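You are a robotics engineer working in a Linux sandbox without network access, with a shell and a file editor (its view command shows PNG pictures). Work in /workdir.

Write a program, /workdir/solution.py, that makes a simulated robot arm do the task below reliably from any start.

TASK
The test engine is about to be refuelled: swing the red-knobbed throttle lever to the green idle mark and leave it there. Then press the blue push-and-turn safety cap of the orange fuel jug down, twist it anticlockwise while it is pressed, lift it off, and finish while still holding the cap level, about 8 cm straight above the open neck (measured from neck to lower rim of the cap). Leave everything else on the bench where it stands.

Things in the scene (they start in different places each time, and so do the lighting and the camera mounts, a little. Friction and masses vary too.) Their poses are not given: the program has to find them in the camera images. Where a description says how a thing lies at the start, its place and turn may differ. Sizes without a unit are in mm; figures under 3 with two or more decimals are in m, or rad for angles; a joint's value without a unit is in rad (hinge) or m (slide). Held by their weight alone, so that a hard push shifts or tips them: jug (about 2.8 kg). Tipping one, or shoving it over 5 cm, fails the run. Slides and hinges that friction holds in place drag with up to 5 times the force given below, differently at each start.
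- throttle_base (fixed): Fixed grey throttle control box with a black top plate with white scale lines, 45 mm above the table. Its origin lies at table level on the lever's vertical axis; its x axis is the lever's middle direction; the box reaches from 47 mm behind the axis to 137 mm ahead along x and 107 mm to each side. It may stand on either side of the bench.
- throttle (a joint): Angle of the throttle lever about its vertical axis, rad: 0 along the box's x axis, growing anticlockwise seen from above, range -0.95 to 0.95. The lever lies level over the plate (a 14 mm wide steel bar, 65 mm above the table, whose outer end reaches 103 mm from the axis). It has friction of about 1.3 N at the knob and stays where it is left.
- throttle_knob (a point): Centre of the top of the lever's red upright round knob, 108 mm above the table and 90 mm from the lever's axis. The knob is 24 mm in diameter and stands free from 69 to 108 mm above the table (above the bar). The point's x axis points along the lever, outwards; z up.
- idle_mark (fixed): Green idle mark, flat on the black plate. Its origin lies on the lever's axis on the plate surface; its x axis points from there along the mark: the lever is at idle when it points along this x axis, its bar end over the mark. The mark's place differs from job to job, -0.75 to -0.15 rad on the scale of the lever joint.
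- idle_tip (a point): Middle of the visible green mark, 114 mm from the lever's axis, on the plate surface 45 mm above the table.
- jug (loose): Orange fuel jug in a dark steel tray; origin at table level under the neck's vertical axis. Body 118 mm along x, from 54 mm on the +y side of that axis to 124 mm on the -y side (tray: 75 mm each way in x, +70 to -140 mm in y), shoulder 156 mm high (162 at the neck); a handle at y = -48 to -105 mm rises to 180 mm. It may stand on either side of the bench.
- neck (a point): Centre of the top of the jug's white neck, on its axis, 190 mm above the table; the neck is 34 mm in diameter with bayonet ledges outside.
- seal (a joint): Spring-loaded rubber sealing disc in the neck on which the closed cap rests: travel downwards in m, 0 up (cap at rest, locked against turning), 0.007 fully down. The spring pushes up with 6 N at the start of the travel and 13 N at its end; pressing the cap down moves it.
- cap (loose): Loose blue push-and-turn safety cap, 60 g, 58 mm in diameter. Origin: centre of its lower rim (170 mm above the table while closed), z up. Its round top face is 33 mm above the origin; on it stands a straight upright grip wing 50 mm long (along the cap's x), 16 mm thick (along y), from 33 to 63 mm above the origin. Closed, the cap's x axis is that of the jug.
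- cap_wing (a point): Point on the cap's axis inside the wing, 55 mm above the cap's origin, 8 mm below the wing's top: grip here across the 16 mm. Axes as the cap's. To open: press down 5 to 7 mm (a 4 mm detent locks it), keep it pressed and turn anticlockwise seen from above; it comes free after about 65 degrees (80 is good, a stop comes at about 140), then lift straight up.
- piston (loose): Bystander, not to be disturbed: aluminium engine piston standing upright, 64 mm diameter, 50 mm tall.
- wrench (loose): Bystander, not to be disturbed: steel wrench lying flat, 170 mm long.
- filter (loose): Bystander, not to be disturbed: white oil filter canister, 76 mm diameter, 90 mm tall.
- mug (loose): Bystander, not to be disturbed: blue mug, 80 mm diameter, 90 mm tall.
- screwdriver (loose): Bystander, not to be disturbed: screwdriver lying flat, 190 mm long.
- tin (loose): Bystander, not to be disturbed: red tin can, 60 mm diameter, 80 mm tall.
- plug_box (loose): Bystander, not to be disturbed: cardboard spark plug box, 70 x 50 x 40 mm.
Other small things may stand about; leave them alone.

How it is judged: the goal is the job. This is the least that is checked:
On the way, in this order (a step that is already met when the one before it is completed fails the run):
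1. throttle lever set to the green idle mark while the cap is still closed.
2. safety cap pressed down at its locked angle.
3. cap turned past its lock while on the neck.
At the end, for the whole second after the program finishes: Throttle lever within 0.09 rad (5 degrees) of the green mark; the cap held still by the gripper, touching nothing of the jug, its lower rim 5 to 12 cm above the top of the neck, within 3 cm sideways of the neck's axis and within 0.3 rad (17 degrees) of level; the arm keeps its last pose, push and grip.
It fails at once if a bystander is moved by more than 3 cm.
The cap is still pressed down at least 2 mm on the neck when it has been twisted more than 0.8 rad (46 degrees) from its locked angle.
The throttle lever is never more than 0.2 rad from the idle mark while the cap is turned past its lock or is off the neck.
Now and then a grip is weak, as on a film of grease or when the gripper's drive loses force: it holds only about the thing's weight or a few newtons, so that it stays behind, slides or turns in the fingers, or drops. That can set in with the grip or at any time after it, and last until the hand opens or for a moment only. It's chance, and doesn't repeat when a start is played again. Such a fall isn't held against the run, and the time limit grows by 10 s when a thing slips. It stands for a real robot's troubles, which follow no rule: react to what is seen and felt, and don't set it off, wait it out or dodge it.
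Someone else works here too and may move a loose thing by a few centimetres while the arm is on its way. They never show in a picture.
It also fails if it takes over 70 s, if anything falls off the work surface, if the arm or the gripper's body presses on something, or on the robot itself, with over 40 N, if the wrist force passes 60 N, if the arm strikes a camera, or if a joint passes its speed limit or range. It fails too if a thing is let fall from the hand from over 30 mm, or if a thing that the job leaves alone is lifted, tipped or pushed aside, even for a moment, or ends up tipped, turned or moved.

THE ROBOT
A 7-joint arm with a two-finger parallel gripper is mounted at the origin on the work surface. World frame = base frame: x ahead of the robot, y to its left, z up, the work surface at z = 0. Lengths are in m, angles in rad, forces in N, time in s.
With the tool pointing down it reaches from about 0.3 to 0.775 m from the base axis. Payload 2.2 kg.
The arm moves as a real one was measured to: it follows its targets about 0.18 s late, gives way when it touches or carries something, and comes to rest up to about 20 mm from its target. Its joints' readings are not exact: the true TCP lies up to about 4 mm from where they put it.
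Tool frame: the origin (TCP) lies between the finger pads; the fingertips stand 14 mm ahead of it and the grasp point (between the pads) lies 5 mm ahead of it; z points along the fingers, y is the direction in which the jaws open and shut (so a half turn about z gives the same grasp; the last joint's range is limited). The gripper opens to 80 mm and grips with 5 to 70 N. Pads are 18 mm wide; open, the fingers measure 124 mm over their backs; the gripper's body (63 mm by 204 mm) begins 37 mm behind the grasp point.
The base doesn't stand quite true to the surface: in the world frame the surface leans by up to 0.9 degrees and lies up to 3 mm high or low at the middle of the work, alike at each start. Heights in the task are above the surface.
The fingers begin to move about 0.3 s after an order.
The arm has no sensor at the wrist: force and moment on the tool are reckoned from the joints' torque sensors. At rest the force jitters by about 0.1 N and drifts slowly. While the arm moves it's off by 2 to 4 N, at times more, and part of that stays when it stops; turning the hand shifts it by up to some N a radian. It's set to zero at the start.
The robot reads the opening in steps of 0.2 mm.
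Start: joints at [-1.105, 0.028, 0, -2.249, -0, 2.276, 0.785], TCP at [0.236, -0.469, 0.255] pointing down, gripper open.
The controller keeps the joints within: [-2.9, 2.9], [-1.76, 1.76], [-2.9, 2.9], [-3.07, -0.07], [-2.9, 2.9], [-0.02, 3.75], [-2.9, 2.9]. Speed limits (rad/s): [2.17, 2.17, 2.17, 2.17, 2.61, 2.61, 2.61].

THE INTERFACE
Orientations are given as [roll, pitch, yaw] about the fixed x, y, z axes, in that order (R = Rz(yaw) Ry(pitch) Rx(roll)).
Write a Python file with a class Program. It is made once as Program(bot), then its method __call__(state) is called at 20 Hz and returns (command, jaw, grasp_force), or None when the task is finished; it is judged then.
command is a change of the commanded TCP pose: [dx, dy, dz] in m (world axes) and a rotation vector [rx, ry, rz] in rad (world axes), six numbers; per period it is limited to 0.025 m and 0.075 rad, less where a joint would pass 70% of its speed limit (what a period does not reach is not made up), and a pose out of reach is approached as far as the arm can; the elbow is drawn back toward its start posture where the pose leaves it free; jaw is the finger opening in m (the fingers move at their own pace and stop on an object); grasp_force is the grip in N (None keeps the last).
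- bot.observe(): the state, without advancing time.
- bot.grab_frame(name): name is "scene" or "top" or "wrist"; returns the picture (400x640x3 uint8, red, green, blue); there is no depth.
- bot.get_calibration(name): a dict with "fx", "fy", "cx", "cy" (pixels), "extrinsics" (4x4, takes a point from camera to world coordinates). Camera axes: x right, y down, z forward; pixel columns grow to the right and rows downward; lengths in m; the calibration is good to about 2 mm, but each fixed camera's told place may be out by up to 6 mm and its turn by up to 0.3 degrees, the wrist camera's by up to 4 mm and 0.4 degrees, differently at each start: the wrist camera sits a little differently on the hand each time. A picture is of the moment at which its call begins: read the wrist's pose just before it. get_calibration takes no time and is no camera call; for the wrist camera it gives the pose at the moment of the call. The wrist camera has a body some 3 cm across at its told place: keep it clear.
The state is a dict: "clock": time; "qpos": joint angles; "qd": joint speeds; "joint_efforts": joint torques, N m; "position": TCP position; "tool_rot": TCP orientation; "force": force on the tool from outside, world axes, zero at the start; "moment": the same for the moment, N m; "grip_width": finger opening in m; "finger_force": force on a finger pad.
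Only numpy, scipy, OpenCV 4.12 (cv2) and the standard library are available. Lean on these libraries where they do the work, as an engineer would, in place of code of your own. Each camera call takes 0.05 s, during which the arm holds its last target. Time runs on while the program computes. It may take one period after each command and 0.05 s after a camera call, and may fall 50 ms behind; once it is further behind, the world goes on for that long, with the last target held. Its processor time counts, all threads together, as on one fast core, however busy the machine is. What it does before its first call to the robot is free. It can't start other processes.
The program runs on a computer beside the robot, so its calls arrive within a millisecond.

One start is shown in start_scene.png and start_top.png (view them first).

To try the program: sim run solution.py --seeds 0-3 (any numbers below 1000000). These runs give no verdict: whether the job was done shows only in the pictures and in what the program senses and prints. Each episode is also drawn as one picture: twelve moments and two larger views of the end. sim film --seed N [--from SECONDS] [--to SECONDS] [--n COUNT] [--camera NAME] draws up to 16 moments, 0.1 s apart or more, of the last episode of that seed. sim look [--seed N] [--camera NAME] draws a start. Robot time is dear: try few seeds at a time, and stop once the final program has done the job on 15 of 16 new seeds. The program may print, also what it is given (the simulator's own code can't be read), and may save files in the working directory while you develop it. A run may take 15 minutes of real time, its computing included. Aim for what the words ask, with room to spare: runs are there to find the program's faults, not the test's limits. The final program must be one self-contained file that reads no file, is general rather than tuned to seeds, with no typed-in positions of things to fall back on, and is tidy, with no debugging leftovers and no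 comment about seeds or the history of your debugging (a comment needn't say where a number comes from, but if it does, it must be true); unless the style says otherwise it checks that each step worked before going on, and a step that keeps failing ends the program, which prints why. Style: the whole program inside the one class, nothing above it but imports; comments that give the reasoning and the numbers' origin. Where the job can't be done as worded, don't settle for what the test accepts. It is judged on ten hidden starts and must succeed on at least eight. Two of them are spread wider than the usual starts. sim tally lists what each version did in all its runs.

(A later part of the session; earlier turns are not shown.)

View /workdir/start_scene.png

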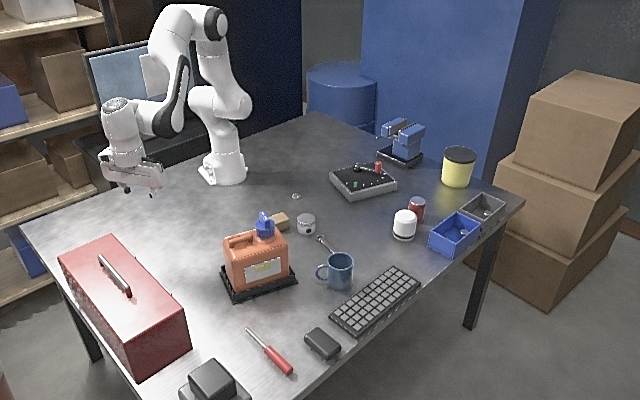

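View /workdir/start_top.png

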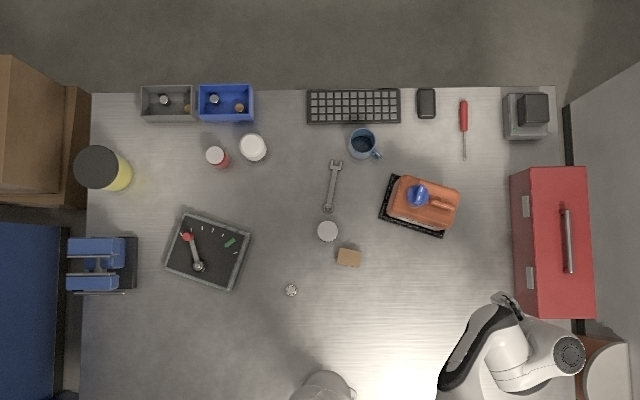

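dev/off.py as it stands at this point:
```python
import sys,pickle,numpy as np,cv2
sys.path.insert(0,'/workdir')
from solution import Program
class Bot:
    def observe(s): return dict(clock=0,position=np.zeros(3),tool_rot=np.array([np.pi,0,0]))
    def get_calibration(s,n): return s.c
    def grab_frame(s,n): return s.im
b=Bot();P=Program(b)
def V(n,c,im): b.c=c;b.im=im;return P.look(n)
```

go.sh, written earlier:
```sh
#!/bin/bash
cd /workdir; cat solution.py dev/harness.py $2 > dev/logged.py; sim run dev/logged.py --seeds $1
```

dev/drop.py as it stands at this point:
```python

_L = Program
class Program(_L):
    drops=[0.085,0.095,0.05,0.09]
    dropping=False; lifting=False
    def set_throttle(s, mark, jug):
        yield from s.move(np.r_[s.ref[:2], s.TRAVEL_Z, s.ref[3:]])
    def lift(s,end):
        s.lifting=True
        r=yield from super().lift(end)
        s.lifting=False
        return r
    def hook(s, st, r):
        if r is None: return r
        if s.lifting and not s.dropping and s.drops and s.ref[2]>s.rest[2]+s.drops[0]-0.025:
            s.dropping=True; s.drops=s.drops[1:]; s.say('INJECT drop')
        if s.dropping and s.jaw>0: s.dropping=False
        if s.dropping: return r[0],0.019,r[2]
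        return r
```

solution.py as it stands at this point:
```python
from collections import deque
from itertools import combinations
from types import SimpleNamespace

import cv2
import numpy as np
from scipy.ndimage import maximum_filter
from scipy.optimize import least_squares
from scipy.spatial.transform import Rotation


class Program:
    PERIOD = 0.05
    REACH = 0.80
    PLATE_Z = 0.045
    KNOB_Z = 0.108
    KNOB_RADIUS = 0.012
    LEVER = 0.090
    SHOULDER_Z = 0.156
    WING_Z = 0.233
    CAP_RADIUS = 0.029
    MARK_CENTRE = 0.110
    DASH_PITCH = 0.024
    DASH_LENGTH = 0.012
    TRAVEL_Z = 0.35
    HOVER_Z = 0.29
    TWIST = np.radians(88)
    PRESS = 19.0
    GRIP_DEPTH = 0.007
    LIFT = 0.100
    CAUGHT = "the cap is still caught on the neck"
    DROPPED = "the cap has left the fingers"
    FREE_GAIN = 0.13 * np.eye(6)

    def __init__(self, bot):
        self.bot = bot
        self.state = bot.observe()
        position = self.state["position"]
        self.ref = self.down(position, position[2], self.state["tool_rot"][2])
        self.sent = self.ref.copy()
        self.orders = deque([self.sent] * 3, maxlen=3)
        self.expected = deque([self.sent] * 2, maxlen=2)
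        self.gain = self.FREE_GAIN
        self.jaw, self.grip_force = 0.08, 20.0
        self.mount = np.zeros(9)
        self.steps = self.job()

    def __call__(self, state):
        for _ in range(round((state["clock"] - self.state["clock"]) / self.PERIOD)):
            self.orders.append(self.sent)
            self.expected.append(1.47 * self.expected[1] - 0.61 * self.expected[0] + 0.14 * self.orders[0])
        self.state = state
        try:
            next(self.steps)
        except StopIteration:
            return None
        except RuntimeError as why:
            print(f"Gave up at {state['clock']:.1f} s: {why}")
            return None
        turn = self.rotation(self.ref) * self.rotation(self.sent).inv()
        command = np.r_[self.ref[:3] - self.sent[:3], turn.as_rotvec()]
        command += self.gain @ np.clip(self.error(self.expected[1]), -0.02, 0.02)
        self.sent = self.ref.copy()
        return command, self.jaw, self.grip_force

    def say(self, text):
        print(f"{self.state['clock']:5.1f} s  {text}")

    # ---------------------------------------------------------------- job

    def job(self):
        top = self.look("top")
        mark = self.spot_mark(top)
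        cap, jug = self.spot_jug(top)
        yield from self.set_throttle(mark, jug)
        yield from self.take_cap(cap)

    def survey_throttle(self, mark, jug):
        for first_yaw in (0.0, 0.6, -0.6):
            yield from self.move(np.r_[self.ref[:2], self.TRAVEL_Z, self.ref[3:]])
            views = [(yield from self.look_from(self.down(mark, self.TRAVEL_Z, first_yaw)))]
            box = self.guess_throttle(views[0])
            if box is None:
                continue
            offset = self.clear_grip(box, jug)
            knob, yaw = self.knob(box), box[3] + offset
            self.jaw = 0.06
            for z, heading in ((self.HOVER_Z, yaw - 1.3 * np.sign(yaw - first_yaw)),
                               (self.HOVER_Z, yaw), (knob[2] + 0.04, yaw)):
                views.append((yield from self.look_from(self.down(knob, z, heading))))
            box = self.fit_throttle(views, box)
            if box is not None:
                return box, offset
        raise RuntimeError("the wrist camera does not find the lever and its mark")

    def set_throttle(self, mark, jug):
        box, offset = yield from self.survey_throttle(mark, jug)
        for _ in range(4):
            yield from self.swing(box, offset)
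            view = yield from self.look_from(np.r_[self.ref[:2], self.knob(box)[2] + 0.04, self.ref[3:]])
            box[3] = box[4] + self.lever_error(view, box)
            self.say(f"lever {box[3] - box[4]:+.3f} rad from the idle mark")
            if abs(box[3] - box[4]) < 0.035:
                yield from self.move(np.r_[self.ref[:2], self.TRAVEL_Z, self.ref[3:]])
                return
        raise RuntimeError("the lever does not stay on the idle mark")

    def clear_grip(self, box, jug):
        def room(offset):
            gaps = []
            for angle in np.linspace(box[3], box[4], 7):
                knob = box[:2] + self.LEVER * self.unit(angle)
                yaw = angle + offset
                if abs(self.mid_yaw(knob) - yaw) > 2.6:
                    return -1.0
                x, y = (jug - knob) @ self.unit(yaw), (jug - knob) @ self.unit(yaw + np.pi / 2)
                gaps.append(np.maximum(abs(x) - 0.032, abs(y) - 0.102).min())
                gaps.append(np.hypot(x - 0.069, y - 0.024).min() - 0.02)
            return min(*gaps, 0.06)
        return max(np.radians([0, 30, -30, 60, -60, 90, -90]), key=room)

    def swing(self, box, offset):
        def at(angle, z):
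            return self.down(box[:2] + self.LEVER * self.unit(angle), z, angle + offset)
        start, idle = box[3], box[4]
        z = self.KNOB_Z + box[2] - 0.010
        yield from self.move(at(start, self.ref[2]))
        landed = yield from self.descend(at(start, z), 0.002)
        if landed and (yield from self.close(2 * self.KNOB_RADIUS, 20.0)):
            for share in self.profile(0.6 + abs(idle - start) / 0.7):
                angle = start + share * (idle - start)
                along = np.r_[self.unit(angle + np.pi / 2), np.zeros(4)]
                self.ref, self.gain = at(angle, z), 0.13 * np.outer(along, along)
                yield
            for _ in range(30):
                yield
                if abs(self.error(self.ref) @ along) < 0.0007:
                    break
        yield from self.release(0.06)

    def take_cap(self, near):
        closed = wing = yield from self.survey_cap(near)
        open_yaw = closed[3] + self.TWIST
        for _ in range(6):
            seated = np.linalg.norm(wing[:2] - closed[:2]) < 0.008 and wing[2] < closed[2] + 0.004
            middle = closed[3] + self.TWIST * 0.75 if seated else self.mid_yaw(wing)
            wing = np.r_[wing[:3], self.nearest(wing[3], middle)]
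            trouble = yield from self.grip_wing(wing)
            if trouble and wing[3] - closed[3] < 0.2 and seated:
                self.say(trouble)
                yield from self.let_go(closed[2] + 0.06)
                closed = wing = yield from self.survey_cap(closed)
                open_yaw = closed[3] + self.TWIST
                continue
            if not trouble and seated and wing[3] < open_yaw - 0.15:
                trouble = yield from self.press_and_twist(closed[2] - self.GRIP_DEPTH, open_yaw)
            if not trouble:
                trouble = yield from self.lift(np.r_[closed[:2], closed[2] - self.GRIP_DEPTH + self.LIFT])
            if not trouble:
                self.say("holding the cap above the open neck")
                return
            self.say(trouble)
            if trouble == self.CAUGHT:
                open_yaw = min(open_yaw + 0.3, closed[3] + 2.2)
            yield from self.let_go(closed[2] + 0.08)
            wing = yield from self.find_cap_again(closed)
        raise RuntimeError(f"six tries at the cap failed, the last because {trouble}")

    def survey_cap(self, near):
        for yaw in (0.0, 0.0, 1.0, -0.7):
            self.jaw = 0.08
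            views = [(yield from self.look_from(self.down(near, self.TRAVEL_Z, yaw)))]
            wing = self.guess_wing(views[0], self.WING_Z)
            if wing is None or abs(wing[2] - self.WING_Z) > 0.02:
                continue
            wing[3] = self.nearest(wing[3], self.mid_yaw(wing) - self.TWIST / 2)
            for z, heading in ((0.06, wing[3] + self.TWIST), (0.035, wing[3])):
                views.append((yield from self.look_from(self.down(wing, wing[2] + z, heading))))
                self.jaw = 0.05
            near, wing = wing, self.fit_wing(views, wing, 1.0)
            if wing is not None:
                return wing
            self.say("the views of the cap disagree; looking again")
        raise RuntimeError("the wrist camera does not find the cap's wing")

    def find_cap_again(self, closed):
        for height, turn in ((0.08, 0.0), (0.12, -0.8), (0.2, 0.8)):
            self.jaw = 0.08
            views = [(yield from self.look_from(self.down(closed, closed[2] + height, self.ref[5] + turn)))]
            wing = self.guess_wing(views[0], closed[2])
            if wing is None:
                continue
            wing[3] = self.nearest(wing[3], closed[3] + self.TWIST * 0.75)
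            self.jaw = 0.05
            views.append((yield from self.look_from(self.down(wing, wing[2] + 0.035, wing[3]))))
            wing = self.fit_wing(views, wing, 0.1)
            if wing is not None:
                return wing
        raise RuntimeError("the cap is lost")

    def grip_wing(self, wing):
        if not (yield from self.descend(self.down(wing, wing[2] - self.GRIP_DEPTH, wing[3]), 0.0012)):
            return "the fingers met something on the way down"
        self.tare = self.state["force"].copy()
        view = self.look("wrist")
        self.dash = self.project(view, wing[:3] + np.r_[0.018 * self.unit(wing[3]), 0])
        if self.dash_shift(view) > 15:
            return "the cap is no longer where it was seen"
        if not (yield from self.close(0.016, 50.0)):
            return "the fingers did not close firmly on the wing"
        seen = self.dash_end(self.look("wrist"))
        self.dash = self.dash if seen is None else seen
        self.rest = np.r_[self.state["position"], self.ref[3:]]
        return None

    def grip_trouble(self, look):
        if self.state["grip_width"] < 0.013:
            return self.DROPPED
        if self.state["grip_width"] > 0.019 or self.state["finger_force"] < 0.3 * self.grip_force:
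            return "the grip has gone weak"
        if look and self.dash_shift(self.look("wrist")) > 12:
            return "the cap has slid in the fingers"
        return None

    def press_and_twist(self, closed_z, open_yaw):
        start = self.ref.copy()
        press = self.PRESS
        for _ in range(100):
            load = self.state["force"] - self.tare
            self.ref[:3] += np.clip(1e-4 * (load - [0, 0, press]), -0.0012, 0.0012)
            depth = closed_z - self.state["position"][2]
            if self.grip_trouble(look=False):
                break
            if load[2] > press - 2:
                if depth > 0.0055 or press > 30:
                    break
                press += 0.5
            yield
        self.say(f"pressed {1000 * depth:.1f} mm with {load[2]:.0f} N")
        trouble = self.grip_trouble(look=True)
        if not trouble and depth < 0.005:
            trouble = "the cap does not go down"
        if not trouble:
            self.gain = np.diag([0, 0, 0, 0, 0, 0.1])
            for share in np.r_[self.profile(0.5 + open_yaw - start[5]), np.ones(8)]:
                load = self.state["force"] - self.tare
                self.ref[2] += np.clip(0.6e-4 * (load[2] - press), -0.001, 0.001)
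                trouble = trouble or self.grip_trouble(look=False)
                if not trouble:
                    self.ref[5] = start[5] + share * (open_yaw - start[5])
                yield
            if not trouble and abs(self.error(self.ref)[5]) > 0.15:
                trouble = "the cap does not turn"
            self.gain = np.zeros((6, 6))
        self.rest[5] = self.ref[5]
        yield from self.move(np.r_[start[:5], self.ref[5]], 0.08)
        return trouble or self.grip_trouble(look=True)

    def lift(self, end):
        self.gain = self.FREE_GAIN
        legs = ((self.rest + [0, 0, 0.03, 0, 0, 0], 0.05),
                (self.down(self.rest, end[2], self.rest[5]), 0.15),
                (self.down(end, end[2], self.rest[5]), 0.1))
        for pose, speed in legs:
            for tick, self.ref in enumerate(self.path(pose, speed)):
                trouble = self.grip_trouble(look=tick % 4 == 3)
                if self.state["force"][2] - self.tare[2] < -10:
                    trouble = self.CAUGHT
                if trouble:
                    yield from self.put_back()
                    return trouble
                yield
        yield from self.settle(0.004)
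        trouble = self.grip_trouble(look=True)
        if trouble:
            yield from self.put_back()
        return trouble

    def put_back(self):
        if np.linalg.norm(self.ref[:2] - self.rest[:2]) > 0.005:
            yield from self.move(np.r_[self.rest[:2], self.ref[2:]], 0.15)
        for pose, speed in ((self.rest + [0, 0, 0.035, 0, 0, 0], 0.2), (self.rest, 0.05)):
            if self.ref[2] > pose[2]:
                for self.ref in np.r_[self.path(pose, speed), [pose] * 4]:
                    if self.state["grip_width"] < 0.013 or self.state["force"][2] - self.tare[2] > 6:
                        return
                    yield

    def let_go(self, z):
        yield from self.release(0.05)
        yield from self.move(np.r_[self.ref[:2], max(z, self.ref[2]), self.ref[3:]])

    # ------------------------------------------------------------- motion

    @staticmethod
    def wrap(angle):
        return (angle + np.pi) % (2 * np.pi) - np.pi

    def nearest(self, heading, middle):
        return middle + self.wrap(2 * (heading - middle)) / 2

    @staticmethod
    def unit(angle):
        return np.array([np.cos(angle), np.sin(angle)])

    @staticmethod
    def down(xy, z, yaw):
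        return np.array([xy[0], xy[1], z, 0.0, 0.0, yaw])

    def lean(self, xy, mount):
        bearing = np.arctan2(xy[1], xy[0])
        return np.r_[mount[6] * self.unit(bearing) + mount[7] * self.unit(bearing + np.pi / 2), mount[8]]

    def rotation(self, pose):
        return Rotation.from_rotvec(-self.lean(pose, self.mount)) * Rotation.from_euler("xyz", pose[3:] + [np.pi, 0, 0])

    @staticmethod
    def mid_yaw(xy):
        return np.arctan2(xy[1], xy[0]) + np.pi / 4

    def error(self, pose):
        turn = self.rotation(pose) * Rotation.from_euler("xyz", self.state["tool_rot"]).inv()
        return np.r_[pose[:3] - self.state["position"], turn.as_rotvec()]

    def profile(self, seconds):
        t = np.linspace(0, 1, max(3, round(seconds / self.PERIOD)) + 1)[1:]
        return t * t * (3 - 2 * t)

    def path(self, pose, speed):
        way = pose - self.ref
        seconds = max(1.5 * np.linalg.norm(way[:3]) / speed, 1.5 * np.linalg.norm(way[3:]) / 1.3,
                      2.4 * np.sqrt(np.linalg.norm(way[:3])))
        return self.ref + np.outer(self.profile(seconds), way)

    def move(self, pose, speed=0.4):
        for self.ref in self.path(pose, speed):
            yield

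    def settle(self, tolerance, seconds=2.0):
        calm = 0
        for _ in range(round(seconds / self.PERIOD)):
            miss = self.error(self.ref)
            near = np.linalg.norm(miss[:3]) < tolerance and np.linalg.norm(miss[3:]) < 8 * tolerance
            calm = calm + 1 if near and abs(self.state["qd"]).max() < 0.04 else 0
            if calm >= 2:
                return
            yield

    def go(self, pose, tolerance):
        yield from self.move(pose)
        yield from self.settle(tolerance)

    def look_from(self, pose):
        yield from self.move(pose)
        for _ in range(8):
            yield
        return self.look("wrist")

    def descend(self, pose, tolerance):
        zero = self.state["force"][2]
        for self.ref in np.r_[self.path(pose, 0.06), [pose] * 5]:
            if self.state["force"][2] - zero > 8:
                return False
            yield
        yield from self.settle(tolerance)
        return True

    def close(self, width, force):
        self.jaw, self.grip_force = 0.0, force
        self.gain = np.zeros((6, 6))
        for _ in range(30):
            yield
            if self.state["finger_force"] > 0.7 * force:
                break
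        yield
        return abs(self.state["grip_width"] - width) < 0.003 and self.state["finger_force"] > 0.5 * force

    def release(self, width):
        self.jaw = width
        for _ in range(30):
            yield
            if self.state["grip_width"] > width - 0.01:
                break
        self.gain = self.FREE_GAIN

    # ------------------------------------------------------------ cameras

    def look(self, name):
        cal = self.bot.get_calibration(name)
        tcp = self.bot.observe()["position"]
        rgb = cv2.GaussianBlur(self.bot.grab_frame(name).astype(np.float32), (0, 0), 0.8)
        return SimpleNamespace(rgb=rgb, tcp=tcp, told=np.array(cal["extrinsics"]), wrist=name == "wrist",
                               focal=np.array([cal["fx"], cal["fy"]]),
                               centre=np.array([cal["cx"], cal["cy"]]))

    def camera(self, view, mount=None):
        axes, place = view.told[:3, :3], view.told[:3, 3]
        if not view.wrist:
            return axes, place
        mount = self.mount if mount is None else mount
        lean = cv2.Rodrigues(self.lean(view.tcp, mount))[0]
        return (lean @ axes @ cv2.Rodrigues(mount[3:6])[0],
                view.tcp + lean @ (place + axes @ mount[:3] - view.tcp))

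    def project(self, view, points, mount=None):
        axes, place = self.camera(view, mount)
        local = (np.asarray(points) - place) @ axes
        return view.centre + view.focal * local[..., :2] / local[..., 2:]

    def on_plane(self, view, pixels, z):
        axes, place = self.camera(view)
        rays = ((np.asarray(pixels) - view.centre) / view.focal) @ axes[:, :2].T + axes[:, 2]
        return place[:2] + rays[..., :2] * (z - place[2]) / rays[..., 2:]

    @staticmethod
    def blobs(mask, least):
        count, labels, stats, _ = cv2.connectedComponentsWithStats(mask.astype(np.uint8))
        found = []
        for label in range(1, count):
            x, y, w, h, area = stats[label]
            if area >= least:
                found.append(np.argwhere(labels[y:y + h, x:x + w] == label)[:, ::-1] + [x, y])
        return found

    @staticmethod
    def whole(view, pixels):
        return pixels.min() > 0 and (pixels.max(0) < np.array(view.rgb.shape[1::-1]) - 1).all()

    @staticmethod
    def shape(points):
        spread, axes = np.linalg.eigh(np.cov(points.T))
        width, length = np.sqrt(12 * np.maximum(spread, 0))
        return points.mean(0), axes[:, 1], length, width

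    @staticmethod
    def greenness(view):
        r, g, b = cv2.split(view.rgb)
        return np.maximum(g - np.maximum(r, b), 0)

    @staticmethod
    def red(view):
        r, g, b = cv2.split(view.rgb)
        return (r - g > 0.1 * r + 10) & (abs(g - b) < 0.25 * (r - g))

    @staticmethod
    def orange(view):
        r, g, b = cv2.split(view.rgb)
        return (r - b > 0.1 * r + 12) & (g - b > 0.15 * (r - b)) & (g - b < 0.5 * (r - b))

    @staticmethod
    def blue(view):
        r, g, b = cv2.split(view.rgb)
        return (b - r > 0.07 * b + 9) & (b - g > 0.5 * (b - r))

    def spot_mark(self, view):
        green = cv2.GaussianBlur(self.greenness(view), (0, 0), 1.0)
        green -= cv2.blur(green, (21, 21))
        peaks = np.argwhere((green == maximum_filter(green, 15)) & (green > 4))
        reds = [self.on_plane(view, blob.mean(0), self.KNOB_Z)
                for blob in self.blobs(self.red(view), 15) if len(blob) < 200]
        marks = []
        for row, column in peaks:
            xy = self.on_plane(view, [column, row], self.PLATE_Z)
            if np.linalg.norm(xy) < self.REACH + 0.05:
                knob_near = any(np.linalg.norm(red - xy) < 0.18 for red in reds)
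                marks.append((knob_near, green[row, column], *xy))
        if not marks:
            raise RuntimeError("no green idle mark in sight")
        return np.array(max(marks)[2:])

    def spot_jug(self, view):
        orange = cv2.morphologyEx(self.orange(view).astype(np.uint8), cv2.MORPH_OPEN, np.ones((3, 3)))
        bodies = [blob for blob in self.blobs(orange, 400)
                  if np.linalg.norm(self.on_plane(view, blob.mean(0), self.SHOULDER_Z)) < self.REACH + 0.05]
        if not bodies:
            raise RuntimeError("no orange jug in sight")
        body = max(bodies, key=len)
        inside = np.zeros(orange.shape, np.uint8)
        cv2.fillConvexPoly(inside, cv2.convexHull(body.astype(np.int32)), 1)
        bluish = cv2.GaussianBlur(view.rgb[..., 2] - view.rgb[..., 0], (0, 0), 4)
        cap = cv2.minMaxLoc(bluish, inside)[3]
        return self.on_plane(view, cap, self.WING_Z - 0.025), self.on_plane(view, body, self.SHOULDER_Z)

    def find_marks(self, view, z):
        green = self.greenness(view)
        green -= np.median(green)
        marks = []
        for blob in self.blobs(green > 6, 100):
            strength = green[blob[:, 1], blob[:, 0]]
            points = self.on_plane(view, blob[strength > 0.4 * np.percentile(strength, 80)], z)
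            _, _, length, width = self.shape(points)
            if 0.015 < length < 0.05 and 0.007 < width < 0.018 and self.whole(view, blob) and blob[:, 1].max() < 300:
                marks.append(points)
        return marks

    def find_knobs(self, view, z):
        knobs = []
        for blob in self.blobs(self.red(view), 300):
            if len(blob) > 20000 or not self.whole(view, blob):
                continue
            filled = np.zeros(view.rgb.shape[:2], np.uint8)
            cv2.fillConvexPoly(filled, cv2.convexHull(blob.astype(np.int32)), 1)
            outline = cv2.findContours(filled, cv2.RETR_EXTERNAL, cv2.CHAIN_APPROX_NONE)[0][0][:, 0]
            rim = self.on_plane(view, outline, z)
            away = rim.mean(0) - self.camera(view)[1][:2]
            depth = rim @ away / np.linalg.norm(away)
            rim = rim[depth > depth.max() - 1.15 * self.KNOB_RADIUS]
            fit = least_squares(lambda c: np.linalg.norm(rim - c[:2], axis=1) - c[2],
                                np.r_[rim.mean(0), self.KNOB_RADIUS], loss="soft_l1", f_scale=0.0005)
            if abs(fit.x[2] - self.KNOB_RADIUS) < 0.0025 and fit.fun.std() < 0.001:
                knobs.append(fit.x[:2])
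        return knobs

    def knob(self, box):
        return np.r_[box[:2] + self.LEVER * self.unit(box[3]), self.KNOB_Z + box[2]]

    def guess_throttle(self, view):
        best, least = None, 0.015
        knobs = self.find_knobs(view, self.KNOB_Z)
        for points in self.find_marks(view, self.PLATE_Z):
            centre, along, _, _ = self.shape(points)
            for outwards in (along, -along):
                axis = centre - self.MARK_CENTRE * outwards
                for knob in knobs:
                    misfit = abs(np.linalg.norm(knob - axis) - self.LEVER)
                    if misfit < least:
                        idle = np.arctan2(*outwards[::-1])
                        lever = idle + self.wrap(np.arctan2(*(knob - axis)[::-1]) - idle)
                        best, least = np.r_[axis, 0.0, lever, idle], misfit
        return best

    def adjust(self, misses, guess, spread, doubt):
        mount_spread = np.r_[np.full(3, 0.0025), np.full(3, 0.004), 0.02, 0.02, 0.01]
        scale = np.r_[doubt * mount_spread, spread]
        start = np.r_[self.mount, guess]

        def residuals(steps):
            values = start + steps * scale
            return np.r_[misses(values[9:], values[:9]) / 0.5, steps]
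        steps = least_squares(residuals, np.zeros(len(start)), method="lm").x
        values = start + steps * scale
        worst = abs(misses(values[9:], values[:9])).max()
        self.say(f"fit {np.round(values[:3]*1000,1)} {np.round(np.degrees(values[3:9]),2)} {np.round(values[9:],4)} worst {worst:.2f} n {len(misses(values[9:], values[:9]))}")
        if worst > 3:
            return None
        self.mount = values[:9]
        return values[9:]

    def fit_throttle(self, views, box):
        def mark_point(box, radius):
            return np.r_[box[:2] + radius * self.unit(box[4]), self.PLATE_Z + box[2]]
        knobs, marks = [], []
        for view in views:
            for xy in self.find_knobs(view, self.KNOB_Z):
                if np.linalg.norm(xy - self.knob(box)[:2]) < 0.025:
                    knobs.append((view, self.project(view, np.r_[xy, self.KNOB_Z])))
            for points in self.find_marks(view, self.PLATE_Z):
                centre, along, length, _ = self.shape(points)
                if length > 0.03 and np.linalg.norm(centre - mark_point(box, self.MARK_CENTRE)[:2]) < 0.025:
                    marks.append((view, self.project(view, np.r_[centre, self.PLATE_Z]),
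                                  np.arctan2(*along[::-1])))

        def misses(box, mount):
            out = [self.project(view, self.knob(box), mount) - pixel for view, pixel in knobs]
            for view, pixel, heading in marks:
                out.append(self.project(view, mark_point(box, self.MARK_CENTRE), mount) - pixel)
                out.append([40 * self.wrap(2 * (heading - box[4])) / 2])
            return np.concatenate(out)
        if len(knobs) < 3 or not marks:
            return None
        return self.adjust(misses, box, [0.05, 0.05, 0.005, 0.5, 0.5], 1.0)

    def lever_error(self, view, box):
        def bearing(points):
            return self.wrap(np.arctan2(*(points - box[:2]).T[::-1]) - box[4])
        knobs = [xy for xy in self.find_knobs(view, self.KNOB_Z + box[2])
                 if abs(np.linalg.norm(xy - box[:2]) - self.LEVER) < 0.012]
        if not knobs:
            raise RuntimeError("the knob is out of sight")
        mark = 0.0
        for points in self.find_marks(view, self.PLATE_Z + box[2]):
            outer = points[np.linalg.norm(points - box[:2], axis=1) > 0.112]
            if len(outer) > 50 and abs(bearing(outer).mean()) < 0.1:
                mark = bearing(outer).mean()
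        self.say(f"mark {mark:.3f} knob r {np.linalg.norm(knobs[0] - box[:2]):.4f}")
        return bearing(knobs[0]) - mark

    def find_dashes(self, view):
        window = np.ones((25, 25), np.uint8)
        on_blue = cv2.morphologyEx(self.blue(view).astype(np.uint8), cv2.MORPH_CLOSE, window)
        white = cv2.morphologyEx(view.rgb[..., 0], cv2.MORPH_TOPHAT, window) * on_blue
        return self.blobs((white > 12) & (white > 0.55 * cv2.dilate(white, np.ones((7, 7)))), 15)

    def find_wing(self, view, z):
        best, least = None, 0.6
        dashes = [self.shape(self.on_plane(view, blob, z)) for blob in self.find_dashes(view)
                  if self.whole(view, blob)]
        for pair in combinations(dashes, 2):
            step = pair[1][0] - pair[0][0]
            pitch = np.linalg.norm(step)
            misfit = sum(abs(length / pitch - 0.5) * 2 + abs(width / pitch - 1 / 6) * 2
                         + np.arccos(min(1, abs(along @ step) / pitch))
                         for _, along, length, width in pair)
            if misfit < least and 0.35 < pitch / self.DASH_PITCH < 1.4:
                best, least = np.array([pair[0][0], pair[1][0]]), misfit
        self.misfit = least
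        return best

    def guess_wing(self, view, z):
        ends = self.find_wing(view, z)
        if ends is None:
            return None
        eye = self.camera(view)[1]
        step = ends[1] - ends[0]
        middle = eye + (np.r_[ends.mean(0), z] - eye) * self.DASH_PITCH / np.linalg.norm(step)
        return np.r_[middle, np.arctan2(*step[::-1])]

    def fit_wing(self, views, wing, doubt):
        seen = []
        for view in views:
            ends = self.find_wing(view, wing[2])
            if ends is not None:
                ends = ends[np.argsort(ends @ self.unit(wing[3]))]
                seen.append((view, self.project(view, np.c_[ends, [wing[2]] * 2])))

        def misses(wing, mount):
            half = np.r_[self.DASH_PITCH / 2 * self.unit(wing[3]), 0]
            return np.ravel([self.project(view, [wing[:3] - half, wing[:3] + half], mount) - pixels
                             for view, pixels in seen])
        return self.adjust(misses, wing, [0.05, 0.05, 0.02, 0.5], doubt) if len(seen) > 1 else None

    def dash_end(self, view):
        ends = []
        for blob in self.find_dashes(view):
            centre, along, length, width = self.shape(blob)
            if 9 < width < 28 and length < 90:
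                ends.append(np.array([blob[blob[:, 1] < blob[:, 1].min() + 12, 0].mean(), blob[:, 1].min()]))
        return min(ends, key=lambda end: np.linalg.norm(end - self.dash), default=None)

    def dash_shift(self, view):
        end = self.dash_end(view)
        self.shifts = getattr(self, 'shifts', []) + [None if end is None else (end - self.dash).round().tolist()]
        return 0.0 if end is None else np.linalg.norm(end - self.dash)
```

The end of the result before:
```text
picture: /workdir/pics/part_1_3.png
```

```bash
cd /workdir; python3 - <<'E'
s=open('solution.py').read()
def rep(a,b,n=1):
    global s
    assert a in s,a
    s=s.replace(a,b)
def between(a,b,new):
    global s
    i=s.index(a);j=s.index(b,i);s=s[:i]+new+s[j:]
between("    def take_cap","    def grip_trouble",'''    def take_cap(self, near):
        closed = wing = yield from self.survey_cap(near)
        twist, turned = self.TWIST, False
        for _ in range(5):
            trouble = yield from self.grip_wing(wing)
            seated = np.linalg.norm(wing[:3] - closed[:3]) < 0.008 and not wing[3:5].any()
            if not trouble and seated and wing[5] < closed[5] + twist - 0.15:
                trouble = yield from self.press_and_twist(closed[2] - self.GRIP_DEPTH, closed[5] + twist)
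                turned = turned or self.ref[5] > closed[5] + 0.03
            if not trouble:
                trouble = yield from self.lift(self.along(closed, self.LIFT - self.GRIP_DEPTH))
            if not trouble:
                self.say("holding the cap above the open neck")
                return
            self.say(trouble)
            if trouble == self.CAUGHT:
                twist = min(twist + 0.3, 2.1)
            yield from self.release(0.05)
            yield from self.move(self.along(self.ref, 0.04))
            wing = yield from self.find_cap_again(closed, closed[5] + (1.0 if turned else 0.0))
            if not turned:
                closed = wing = self.down(wing, wing[2], wing[5])
        raise RuntimeError(f"five tries at the cap failed; in the last, {trouble}")

    def survey_cap(self, near):
        for yaw in (0.0, 0.0, 0.8, -0.8):
            self.jaw = 0.08
            yield from self.move(np.r_[self.ref[:2], self.TRAVEL_Z, self.ref[3:]])
            views = [(yield from self.look_from(self.down(near, self.TRAVEL_Z, yaw)))]
            wing = self.guess_wing(views[0], self.WING_Z, self.mid_yaw(near) - self.TWIST / 2)
            if wing is None or abs(wing[2] - self.WING_Z) > 0.02:
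                continue
            views.append((yield from self.look_from(self.down(wing, wing[2] + 0.06, wing[5] + self.TWIST))))
            self.jaw = 0.05
            views.append((yield from self.look_from(self.along(wing, 0.035))))
            near, wing = wing, self.fit_wing(views, wing, loose=False)
            if wing is not None:
                return wing
            self.say("the views of the cap disagree; looking again")
        raise RuntimeError("the wrist camera does not find the cap's wing")

    def find_cap_again(self, closed, heading):
        for height, turn in ((0.08, 0.0), (0.12, -0.9), (0.2, 0.5)):
            self.jaw = 0.08
            yield from self.move(np.r_[self.ref[:2], max(self.ref[2], closed[2] + 0.05), self.ref[3:]])
            views = [(yield from self.look_from(self.down(closed, closed[2] + height, heading + turn)))]
            wing = self.guess_wing(views[0], closed[2], heading)
            if wing is None:
                continue
            across = self.ref[5] + (0.7 if wing[5] > self.ref[5] else -0.7)
            views.append((yield from self.look_from(self.down(wing, max(wing[2], closed[2]) + 0.06, across))))
            wing = self.fit_wing(views, wing, loose=True)
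            if wing is None:
                continue
            if np.linalg.norm(wing[3:5]) > 0.8 or wing[2] < self.SHOULDER_Z + 0.04:
                raise RuntimeError("the cap has fallen where it cannot be gripped safely")
            self.jaw = 0.05
            views.append((yield from self.look_from(self.along(wing, 0.04))))
            wing = self.fit_wing(views, wing, loose=True)
            if wing is not None:
                return wing
        raise RuntimeError("the cap is lost")

    def grip_wing(self, wing):
        if not (yield from self.descend(self.along(wing, -self.GRIP_DEPTH), 0.0012)):
            return "the fingers met something on the way down"
        self.tare = self.state["force"].copy()
        view = self.look("wrist")
        self.dash = self.project(view, self.place(wing, [0.018, 0, 0]))
        if self.dash_shift(view) > 20:
            return "the cap is no longer where it was seen"
        if not (yield from self.close(0.016, 50.0)):
            return "the fingers did not close firmly on the wing"
        seen = self.dash_end(self.look("wrist"))
        if self.dash_shift(self.look("wrist")) > 25:
            return "the cap sits askew in the fingers"
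        self.dash = self.dash if seen is None else seen
        self.rest = np.r_[self.state["position"], self.ref[3:]]
        return None

''')
between("    def grip_trouble","    def press_and",'''    def grip_trouble(self, look):
        shift = self.dash_shift(self.look("wrist")) if look else 0.0
        if self.state["grip_width"] < 0.013 or shift > 80:
            return self.DROPPED
        if self.state["grip_width"] > 0.019 or self.state["finger_force"] < 0.3 * self.grip_force:
            return "the grip has gone weak"
        return "the cap has slid in the fingers" if shift > 12 else None

''')
between("    def lift","    # ------------------------------------------------------------- motion",'''    def lift(self, end):
        self.gain = self.FREE_GAIN
        clear = self.along(self.rest, 0.03)
        trouble = None
        for pose, speed in ((clear, 0.05), (self.down(end, end[2], clear[5]), 0.15)):
            for tick, self.ref in enumerate(self.path(pose, speed)):
                trouble = self.grip_trouble(look=tick % 4 == 3)
                if self.state["force"][2] - self.tare[2] < -10:
                    trouble = self.CAUGHT
                if trouble:
                    return (yield from self.put_back(clear, trouble))
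                yield
        yield from self.settle(0.004)
        trouble = self.grip_trouble(look=True)
        return trouble and (yield from self.put_back(clear, trouble))

    def put_back(self, clear, trouble):
        self.halt()
        for pose, speed in ((clear, 0.2), (self.rest, 0.05)):
            if trouble != self.DROPPED and self.ref[2] > pose[2]:
                for tick, self.ref in enumerate(np.r_[self.path(pose, speed), [pose] * 4]):
                    if self.grip_trouble(look=tick % 4 == 0) == self.DROPPED:
                        trouble = self.DROPPED
                    if trouble == self.DROPPED or self.state["force"][2] - self.tare[2] > 6:
                        self.halt()
                        return trouble
                    yield
        return trouble

''')
rep("""zero > 8:
""","""zero > 8:
                self.halt()
""")
rep("    def look_from",'''    def halt(self):
        self.ref = np.r_[self.state["position"], self.ref[3:]]

    def look_from''')
rep('''    @staticmethod
    def mid_yaw''','''    @staticmethod
    def place(pose, points):
        return pose[:3] + Rotation.from_euler("xyz", pose[3:]).apply(points)

    def along(self, pose, height):
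        return np.r_[self.place(pose, [0, 0, height]), pose[3:]]

    @staticmethod
    def mid_yaw''')
rep("        way = pose - self.ref\n","        way = pose - self.ref\n        if abs(way).max() < 1e-4:\n            return pose[None]\n")
between("    def guess_wing","    def dash_end",'''    def guess_wing(self, view, z, heading):
        ends = self.find_wing(view, z)
        if ends is None:
            return None
        eye = self.camera(view)[1]
        step = ends[1] - ends[0]
        middle = eye + (np.r_[ends.mean(0), z] - eye) * self.DASH_PITCH / np.linalg.norm(step)
        return self.down(middle, middle[2], self.nearest(np.arctan2(*step[::-1]), heading))

    def fit_wing(self, views, wing, loose):
        seen = []
        for view in views:
            ends = self.find_wing(view, wing[2])
            if ends is not None:
                ends = ends[np.argsort(ends @ self.unit(wing[5]))]
                seen.append((view, self.project(view, np.c_[ends, [wing[2]] * 2])))
        if len(seen) < 2:
            return None

        def misses(wing, mount):
            dashes = self.place(wing, np.outer([-0.5, 0.5], [self.DASH_PITCH, 0, 0]))
            return np.ravel([self.project(view, dashes, mount) - pixels for view, pixels in seen])
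        spread = [0.05, 0.05, 0.02, 0, 0.5 if loose else 0, 0.5]
        wing = self.adjust(misses, wing, spread, 0.1 if loose else 1.0)
        if loose and wing is not None:
            wing[3] = self.fit_roll(views, wing)
            self.say(f"tilt {wing[3:5].round(3)}")
            if np.linalg.norm(wing[3:5]) < 0.07:
                wing[3:5] = 0
        return wing

    def fit_roll(self, views, wing):
        ring = self.CAP_RADIUS * self.unit(np.linspace(0, 2 * np.pi, 24)).T
        parts = ([[x, y, z] for x, y in ring for z in (-0.030, -0.063)],
                 list(product((-0.025, 0.025), (-0.008, 0.008), (0, -0.030))))
        rolls = np.linspace(-0.9, 0.9, 61)
        scores = np.zeros(len(rolls))
        for view in views:
            blue = self.blue(view).astype(np.uint8)
            for i, roll in enumerate(rolls):
                outline = np.zeros_like(blue)
                for part in parts:
                    pixels = self.project(view, self.place(np.r_[wing[:3], roll, wing[4:]], part))
                    cv2.fillConvexPoly(outline, cv2.convexHull(pixels.round().astype(np.int32)), 1)
                scores[i] += cv2.countNonZero(outline & blue) - 0.3 * cv2.countNonZero(outline)
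        return rolls[scores.argmax()]

''')
rep("import combinations","import combinations, product")
rep("""                yield from self.move(np.r_[self.ref[:2], self.TRAVEL_Z, self.ref[3:]])
                return""","                return")
open('solution.py','w').write(s)
E
cat > dev/t5.py <<'E'
from off import *
import glob,time
np.set_printoptions(precision=3,suppress=True,linewidth=200)
def go(f,ts):
    log,pics=pickle.load(open(f,'rb'));vs=[]
    for t in ts:
        p=min(pics,key=lambda p:abs(p[2]['clock']-t));b.observe=lambda:p[2];vs.append(V(p[0],p[1],p[3]))
    P.mount=np.r_[pics[-1][4],0][:9]
    t=time.time();w=P.guess_wing(vs[0],.233,1);print(f,ts,P.fit_wing(vs,w,True),time.time()-t)
go('data/run_17992180514.pkl',[20,22,24.2]);go('data/run_17992180514.pkl',[32.3,33.25])
go('data/run_17992182095.pkl',[3,5,6.7]);go('data/run_17992182095.pkl',[19.85,20.9])
go('data/run_17992182341.pkl',[5,7,8.8]);go('data/run_17992182341.pkl',[22.8,23.85])
E
python3 dev/t5.py
cat > dev/drop.py <<'E'

_L = Program
class Program(_L):
    drops=[0.085,0.095,0.05,0.09]
    dropping=0; lifting=False
    def set_throttle(s, mark, jug):
        yield from s.move(np.r_[s.ref[:2], s.TRAVEL_Z, s.ref[3:]])
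    def lift(s,end):
        s.lifting=True
        r=yield from super().lift(end)
        s.lifting=False
        return r
    def hook(s, st, r):
        if r is None: return r
        if s.lifting and s.drops and s.ref[2]>s.rest[2]+s.drops[0]-0.025:
            s.dropping=3; s.lifting=False; s.drops=s.drops[1:]; s.say('INJECT drop')
        if s.dropping: s.dropping-=1; return r[0],0.019,r[2]
        return r
E
```

```text
  0.0 s  fit [ 2.7 -0.2 -0.3] [ 0.25 -0.05 -0.47  1.61  0.02  0.  ] [ 0.401  0.331  0.232  0.    -0.001  0.291] worst 0.12 n 12
  0.0 s  tilt [ 0.    -0.001]
data/run_17992180514.pkl [20, 22, 24.2] [0.401 0.331 0.232 0.    0.    0.292] 0.16010165214538574
  0.0 s  fit [ 2.7 -0.1 -0.3] [ 0.25 -0.05 -0.47  1.64  0.03  0.  ] [ 0.401  0.331  0.233  0.    -0.018  0.298] worst 0.14 n 8
  0.0 s  tilt [ 0.    -0.018]
data/run_17992180514.pkl [32.3, 33.25] [0.401 0.331 0.233 0.    0.    0.298] 0.09886980056762695
  0.0 s  fit [-0.1 -2.1 -0.7] [ 0.08 -0.09 -0.05  1.4   0.5   0.08] [ 0.546 -0.313  0.234  0.     0.008 -0.324] worst 1.34 n 12
  0.0 s  tilt [-0.03   0.008]
data/run_17992182095.pkl [3, 5, 6.7] [ 0.547 -0.313  0.234  0.     0.    -0.324] 0.14999079704284668
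  0.0 s  fit [-0.1 -1.9 -0.6] [ 0.07 -0.09 -0.05  1.19  0.8   0.08] [ 0.512 -0.302  0.225  0.     0.086  1.383] worst 0.34 n 8
  0.0 s  tilt [-0.57   0.086]
data/run_17992182095.pkl [19.85, 20.9] [ 0.512 -0.302  0.225 -0.57   0.086  1.383] 0.11626553535461426
  0.0 s  fit [0.1 0.5 0.3] [-0.04 -0.04 -0.02  1.82 -0.22  0.04] [0.403 0.348 0.232 0.    0.012 0.024] worst 0.55 n 12
  0.0 s  tilt [0.    0.012]
data/run_17992182341.pkl [5, 7, 8.8] [0.403 0.348 0.232 0.    0.    0.024] 0.16900038719177246
  0.0 s  fit [0.2 0.5 0.3] [-0.04 -0.04 -0.02  2.12 -0.22  0.05] [0.439 0.349 0.221 0.    0.126 1.425] worst 0.60 n 8
  0.0 s  tilt [0.57  0.126]
data/run_17992182341.pkl [22.8, 23.85] [0.439 0.349 0.221 0.57  0.126 1.425] 0.128739595413208
```

```bash
cd /workdir; dev/go.sh 3-4 dev/drop.py | grep -v shifts | cut -c1-200
```

```text
seed 3: ran (34.27 s, 0.12 s of it while the program computed)
  peaks (forces smoothed over 0.04 s; joint_speed as a share of its limit): {'wrist_N': 21.48, 'joint_speed': 0.51}
  printed:
      8.8 s  fit [0.1 0.7 0.3] [-0.05 -0.04 -0.01  1.52 -0.22 -0.02] [0.4035 0.3481 0.2327 0.     0.     0.0248] worst 0.15 n 12
     14.3 s  pressed 7.8 mm with 17 N
     19.1 s  INJECT drop
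     19.7 s  the cap has left the fingers
     23.2 s  fit [0.1 0.8 0.4] [-0.05 -0.05 -0.01  1.52 -0.22 -0.02] [0.4053 0.3637 0.2301 0.     0.2973 1.6125] worst 0.28 n 8
     23.2 s  tilt [0.03  0.297]
     24.1 s  fit [0.  0.9 0.4] [-0.06 -0.04 -0.01  1.39 -0.4  -0.03] [0.4056 0.3643 0.232  0.03   0.2799 1.6105] worst 1.46 n 12
     24.1 s  tilt [0.   0.28]
     28.4 s  INJECT drop
     29.1 s  the cap has left the fingers
     32.8 s  fit [-0.3  1.1  0.5] [-0.06 -0.05 -0.01  1.46 -0.37 -0.  ] [0.4512 0.3544 0.2085 0.     0.3638 1.6516] worst 0.86 n 8
     32.8 s  tilt [0.9   0.364]
    Gave up at 32.8 s: the cap has fallen where it cannot be gripped safely
    /workdir/data/run_17992184435.pkl
seed 4: ran (59.94 s, 0.09 s of it while the program computed)
  peaks (forces smoothed over 0.04 s; joint_speed as a share of its limit): {'wrist_N': 17.56, 'joint_speed': 0.59}
  printed:
      6.8 s  fit [-1.1  1.2  0.4] [-0.02 -0.04  0.    0.3   0.09 -0.  ] [ 0.5425 -0.1905  0.2293  0.      0.     -0.325 ] worst 0.05 n 8
     13.2 s  pressed 8.1 mm with 17 N
     18.1 s  INJECT drop
     18.6 s  the cap has left the fingers
     22.2 s  fit [-1.3  1.3  0.5] [-0.03 -0.04  0.    0.31  0.13  0.01] [ 0.5799 -0.1768  0.2159  0.      0.3821  1.4798] worst 0.78 n 8
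     22.2 s  tilt [0.6   0.382]
     23.5 s  fit [-1.4  1.4  0.5] [-0.03 -0.05  0.    0.32  0.15  0.02] [ 0.5797 -0.1766  0.2163  0.6     0.3905  1.4796] worst 0.62 n 8
     23.5 s  tilt [0.66 0.39]
     26.9 s  the cap is no longer where it was seen
     30.9 s  fit [-1.6  1.6  0.5] [-0.03 -0.05 -0.    0.33  0.18  0.04] [ 0.5795 -0.1773  0.2161  0.      0.4366  1.4722] worst 0.62 n 8
     30.9 s  tilt [0.6   0.437]
     32.2 s  fit [-1.7  1.6  0.6] [-0.04 -0.05 -0.    0.34  0.2   0.05] [ 0.5793 -0.177   0.2165  0.6     0.4573  1.4703] worst 0.48 n 8
     32.2 s  tilt [0.63  0.457]
     35.7 s  the cap is no longer where it was seen
     39.7 s  fit [-1.8  1.7  0.6] [-0.04 -0.06 -0.    0.34  0.21  0.05] [ 0.5792 -0.1768  0.2168  0.      0.4422  1.4744] worst 0.37 n 8
     39.7 s  tilt [0.6   0.442]
     41.0 s  fit [-1.8  1.7  0.6] [-0.04 -0.06 -0.    0.35  0.22  0.06] [ 0.5791 -0.1766  0.217   0.6     0.4604  1.4726] worst 0.29 n 8
     41.0 s  tilt [0.66 0.46]
     44.4 s  the cap is no longer where it was seen
     48.4 s  fit [-1.8  1.7  0.6] [-0.04 -0.06 -0.    0.35  0.22  0.06] [ 0.5791 -0.1765  0.2177  0.      0.4385  1.4719] worst 0.08 n 8
     48.4 s  tilt [0.57  0.439]
     49.7 s  fit [-1.9  1.7  0.6] [-0.04 -0.06 -0.    0.35  0.22  0.06] [ 0.5791 -0.1765  0.2178  0.57    0.4545  1.4702] worst 0.06 n 8
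     49.7 s  tilt [0.63  0.455]
     53.2 s  the cap is no longer where it was seen
     57.2 s  fit [-1.9  1.7  0.6] [-0.04 -0.06 -0.    0.36  0.22  0.06] [ 0.579  -0.1764  0.2178  0.      0.4235  1.4749] worst 0.13 n 8
     57.2 s  tilt [0.57  0.423]
     58.5 s  fit [-1.9  1.7  0.6] [-0.04 -0.06 -0.    0.36  0.22  0.06] [ 0.579  -0.1764  0.218   0.57    0.4399  1.4732] worst 0.09 n 8
     58.5 s  tilt [0.63 0.44]
    Gave up at 58.5 s: five tries at the cap failed; in the last, the cap is no longer where it was seen
    /workdir/data/run_17992185114.pkl
seed 3 drawn, picture: /workdir/pics/film_11_3.png
seed 4 drawn, picture: /workdir/pics/film_11_4.png
2 run
```

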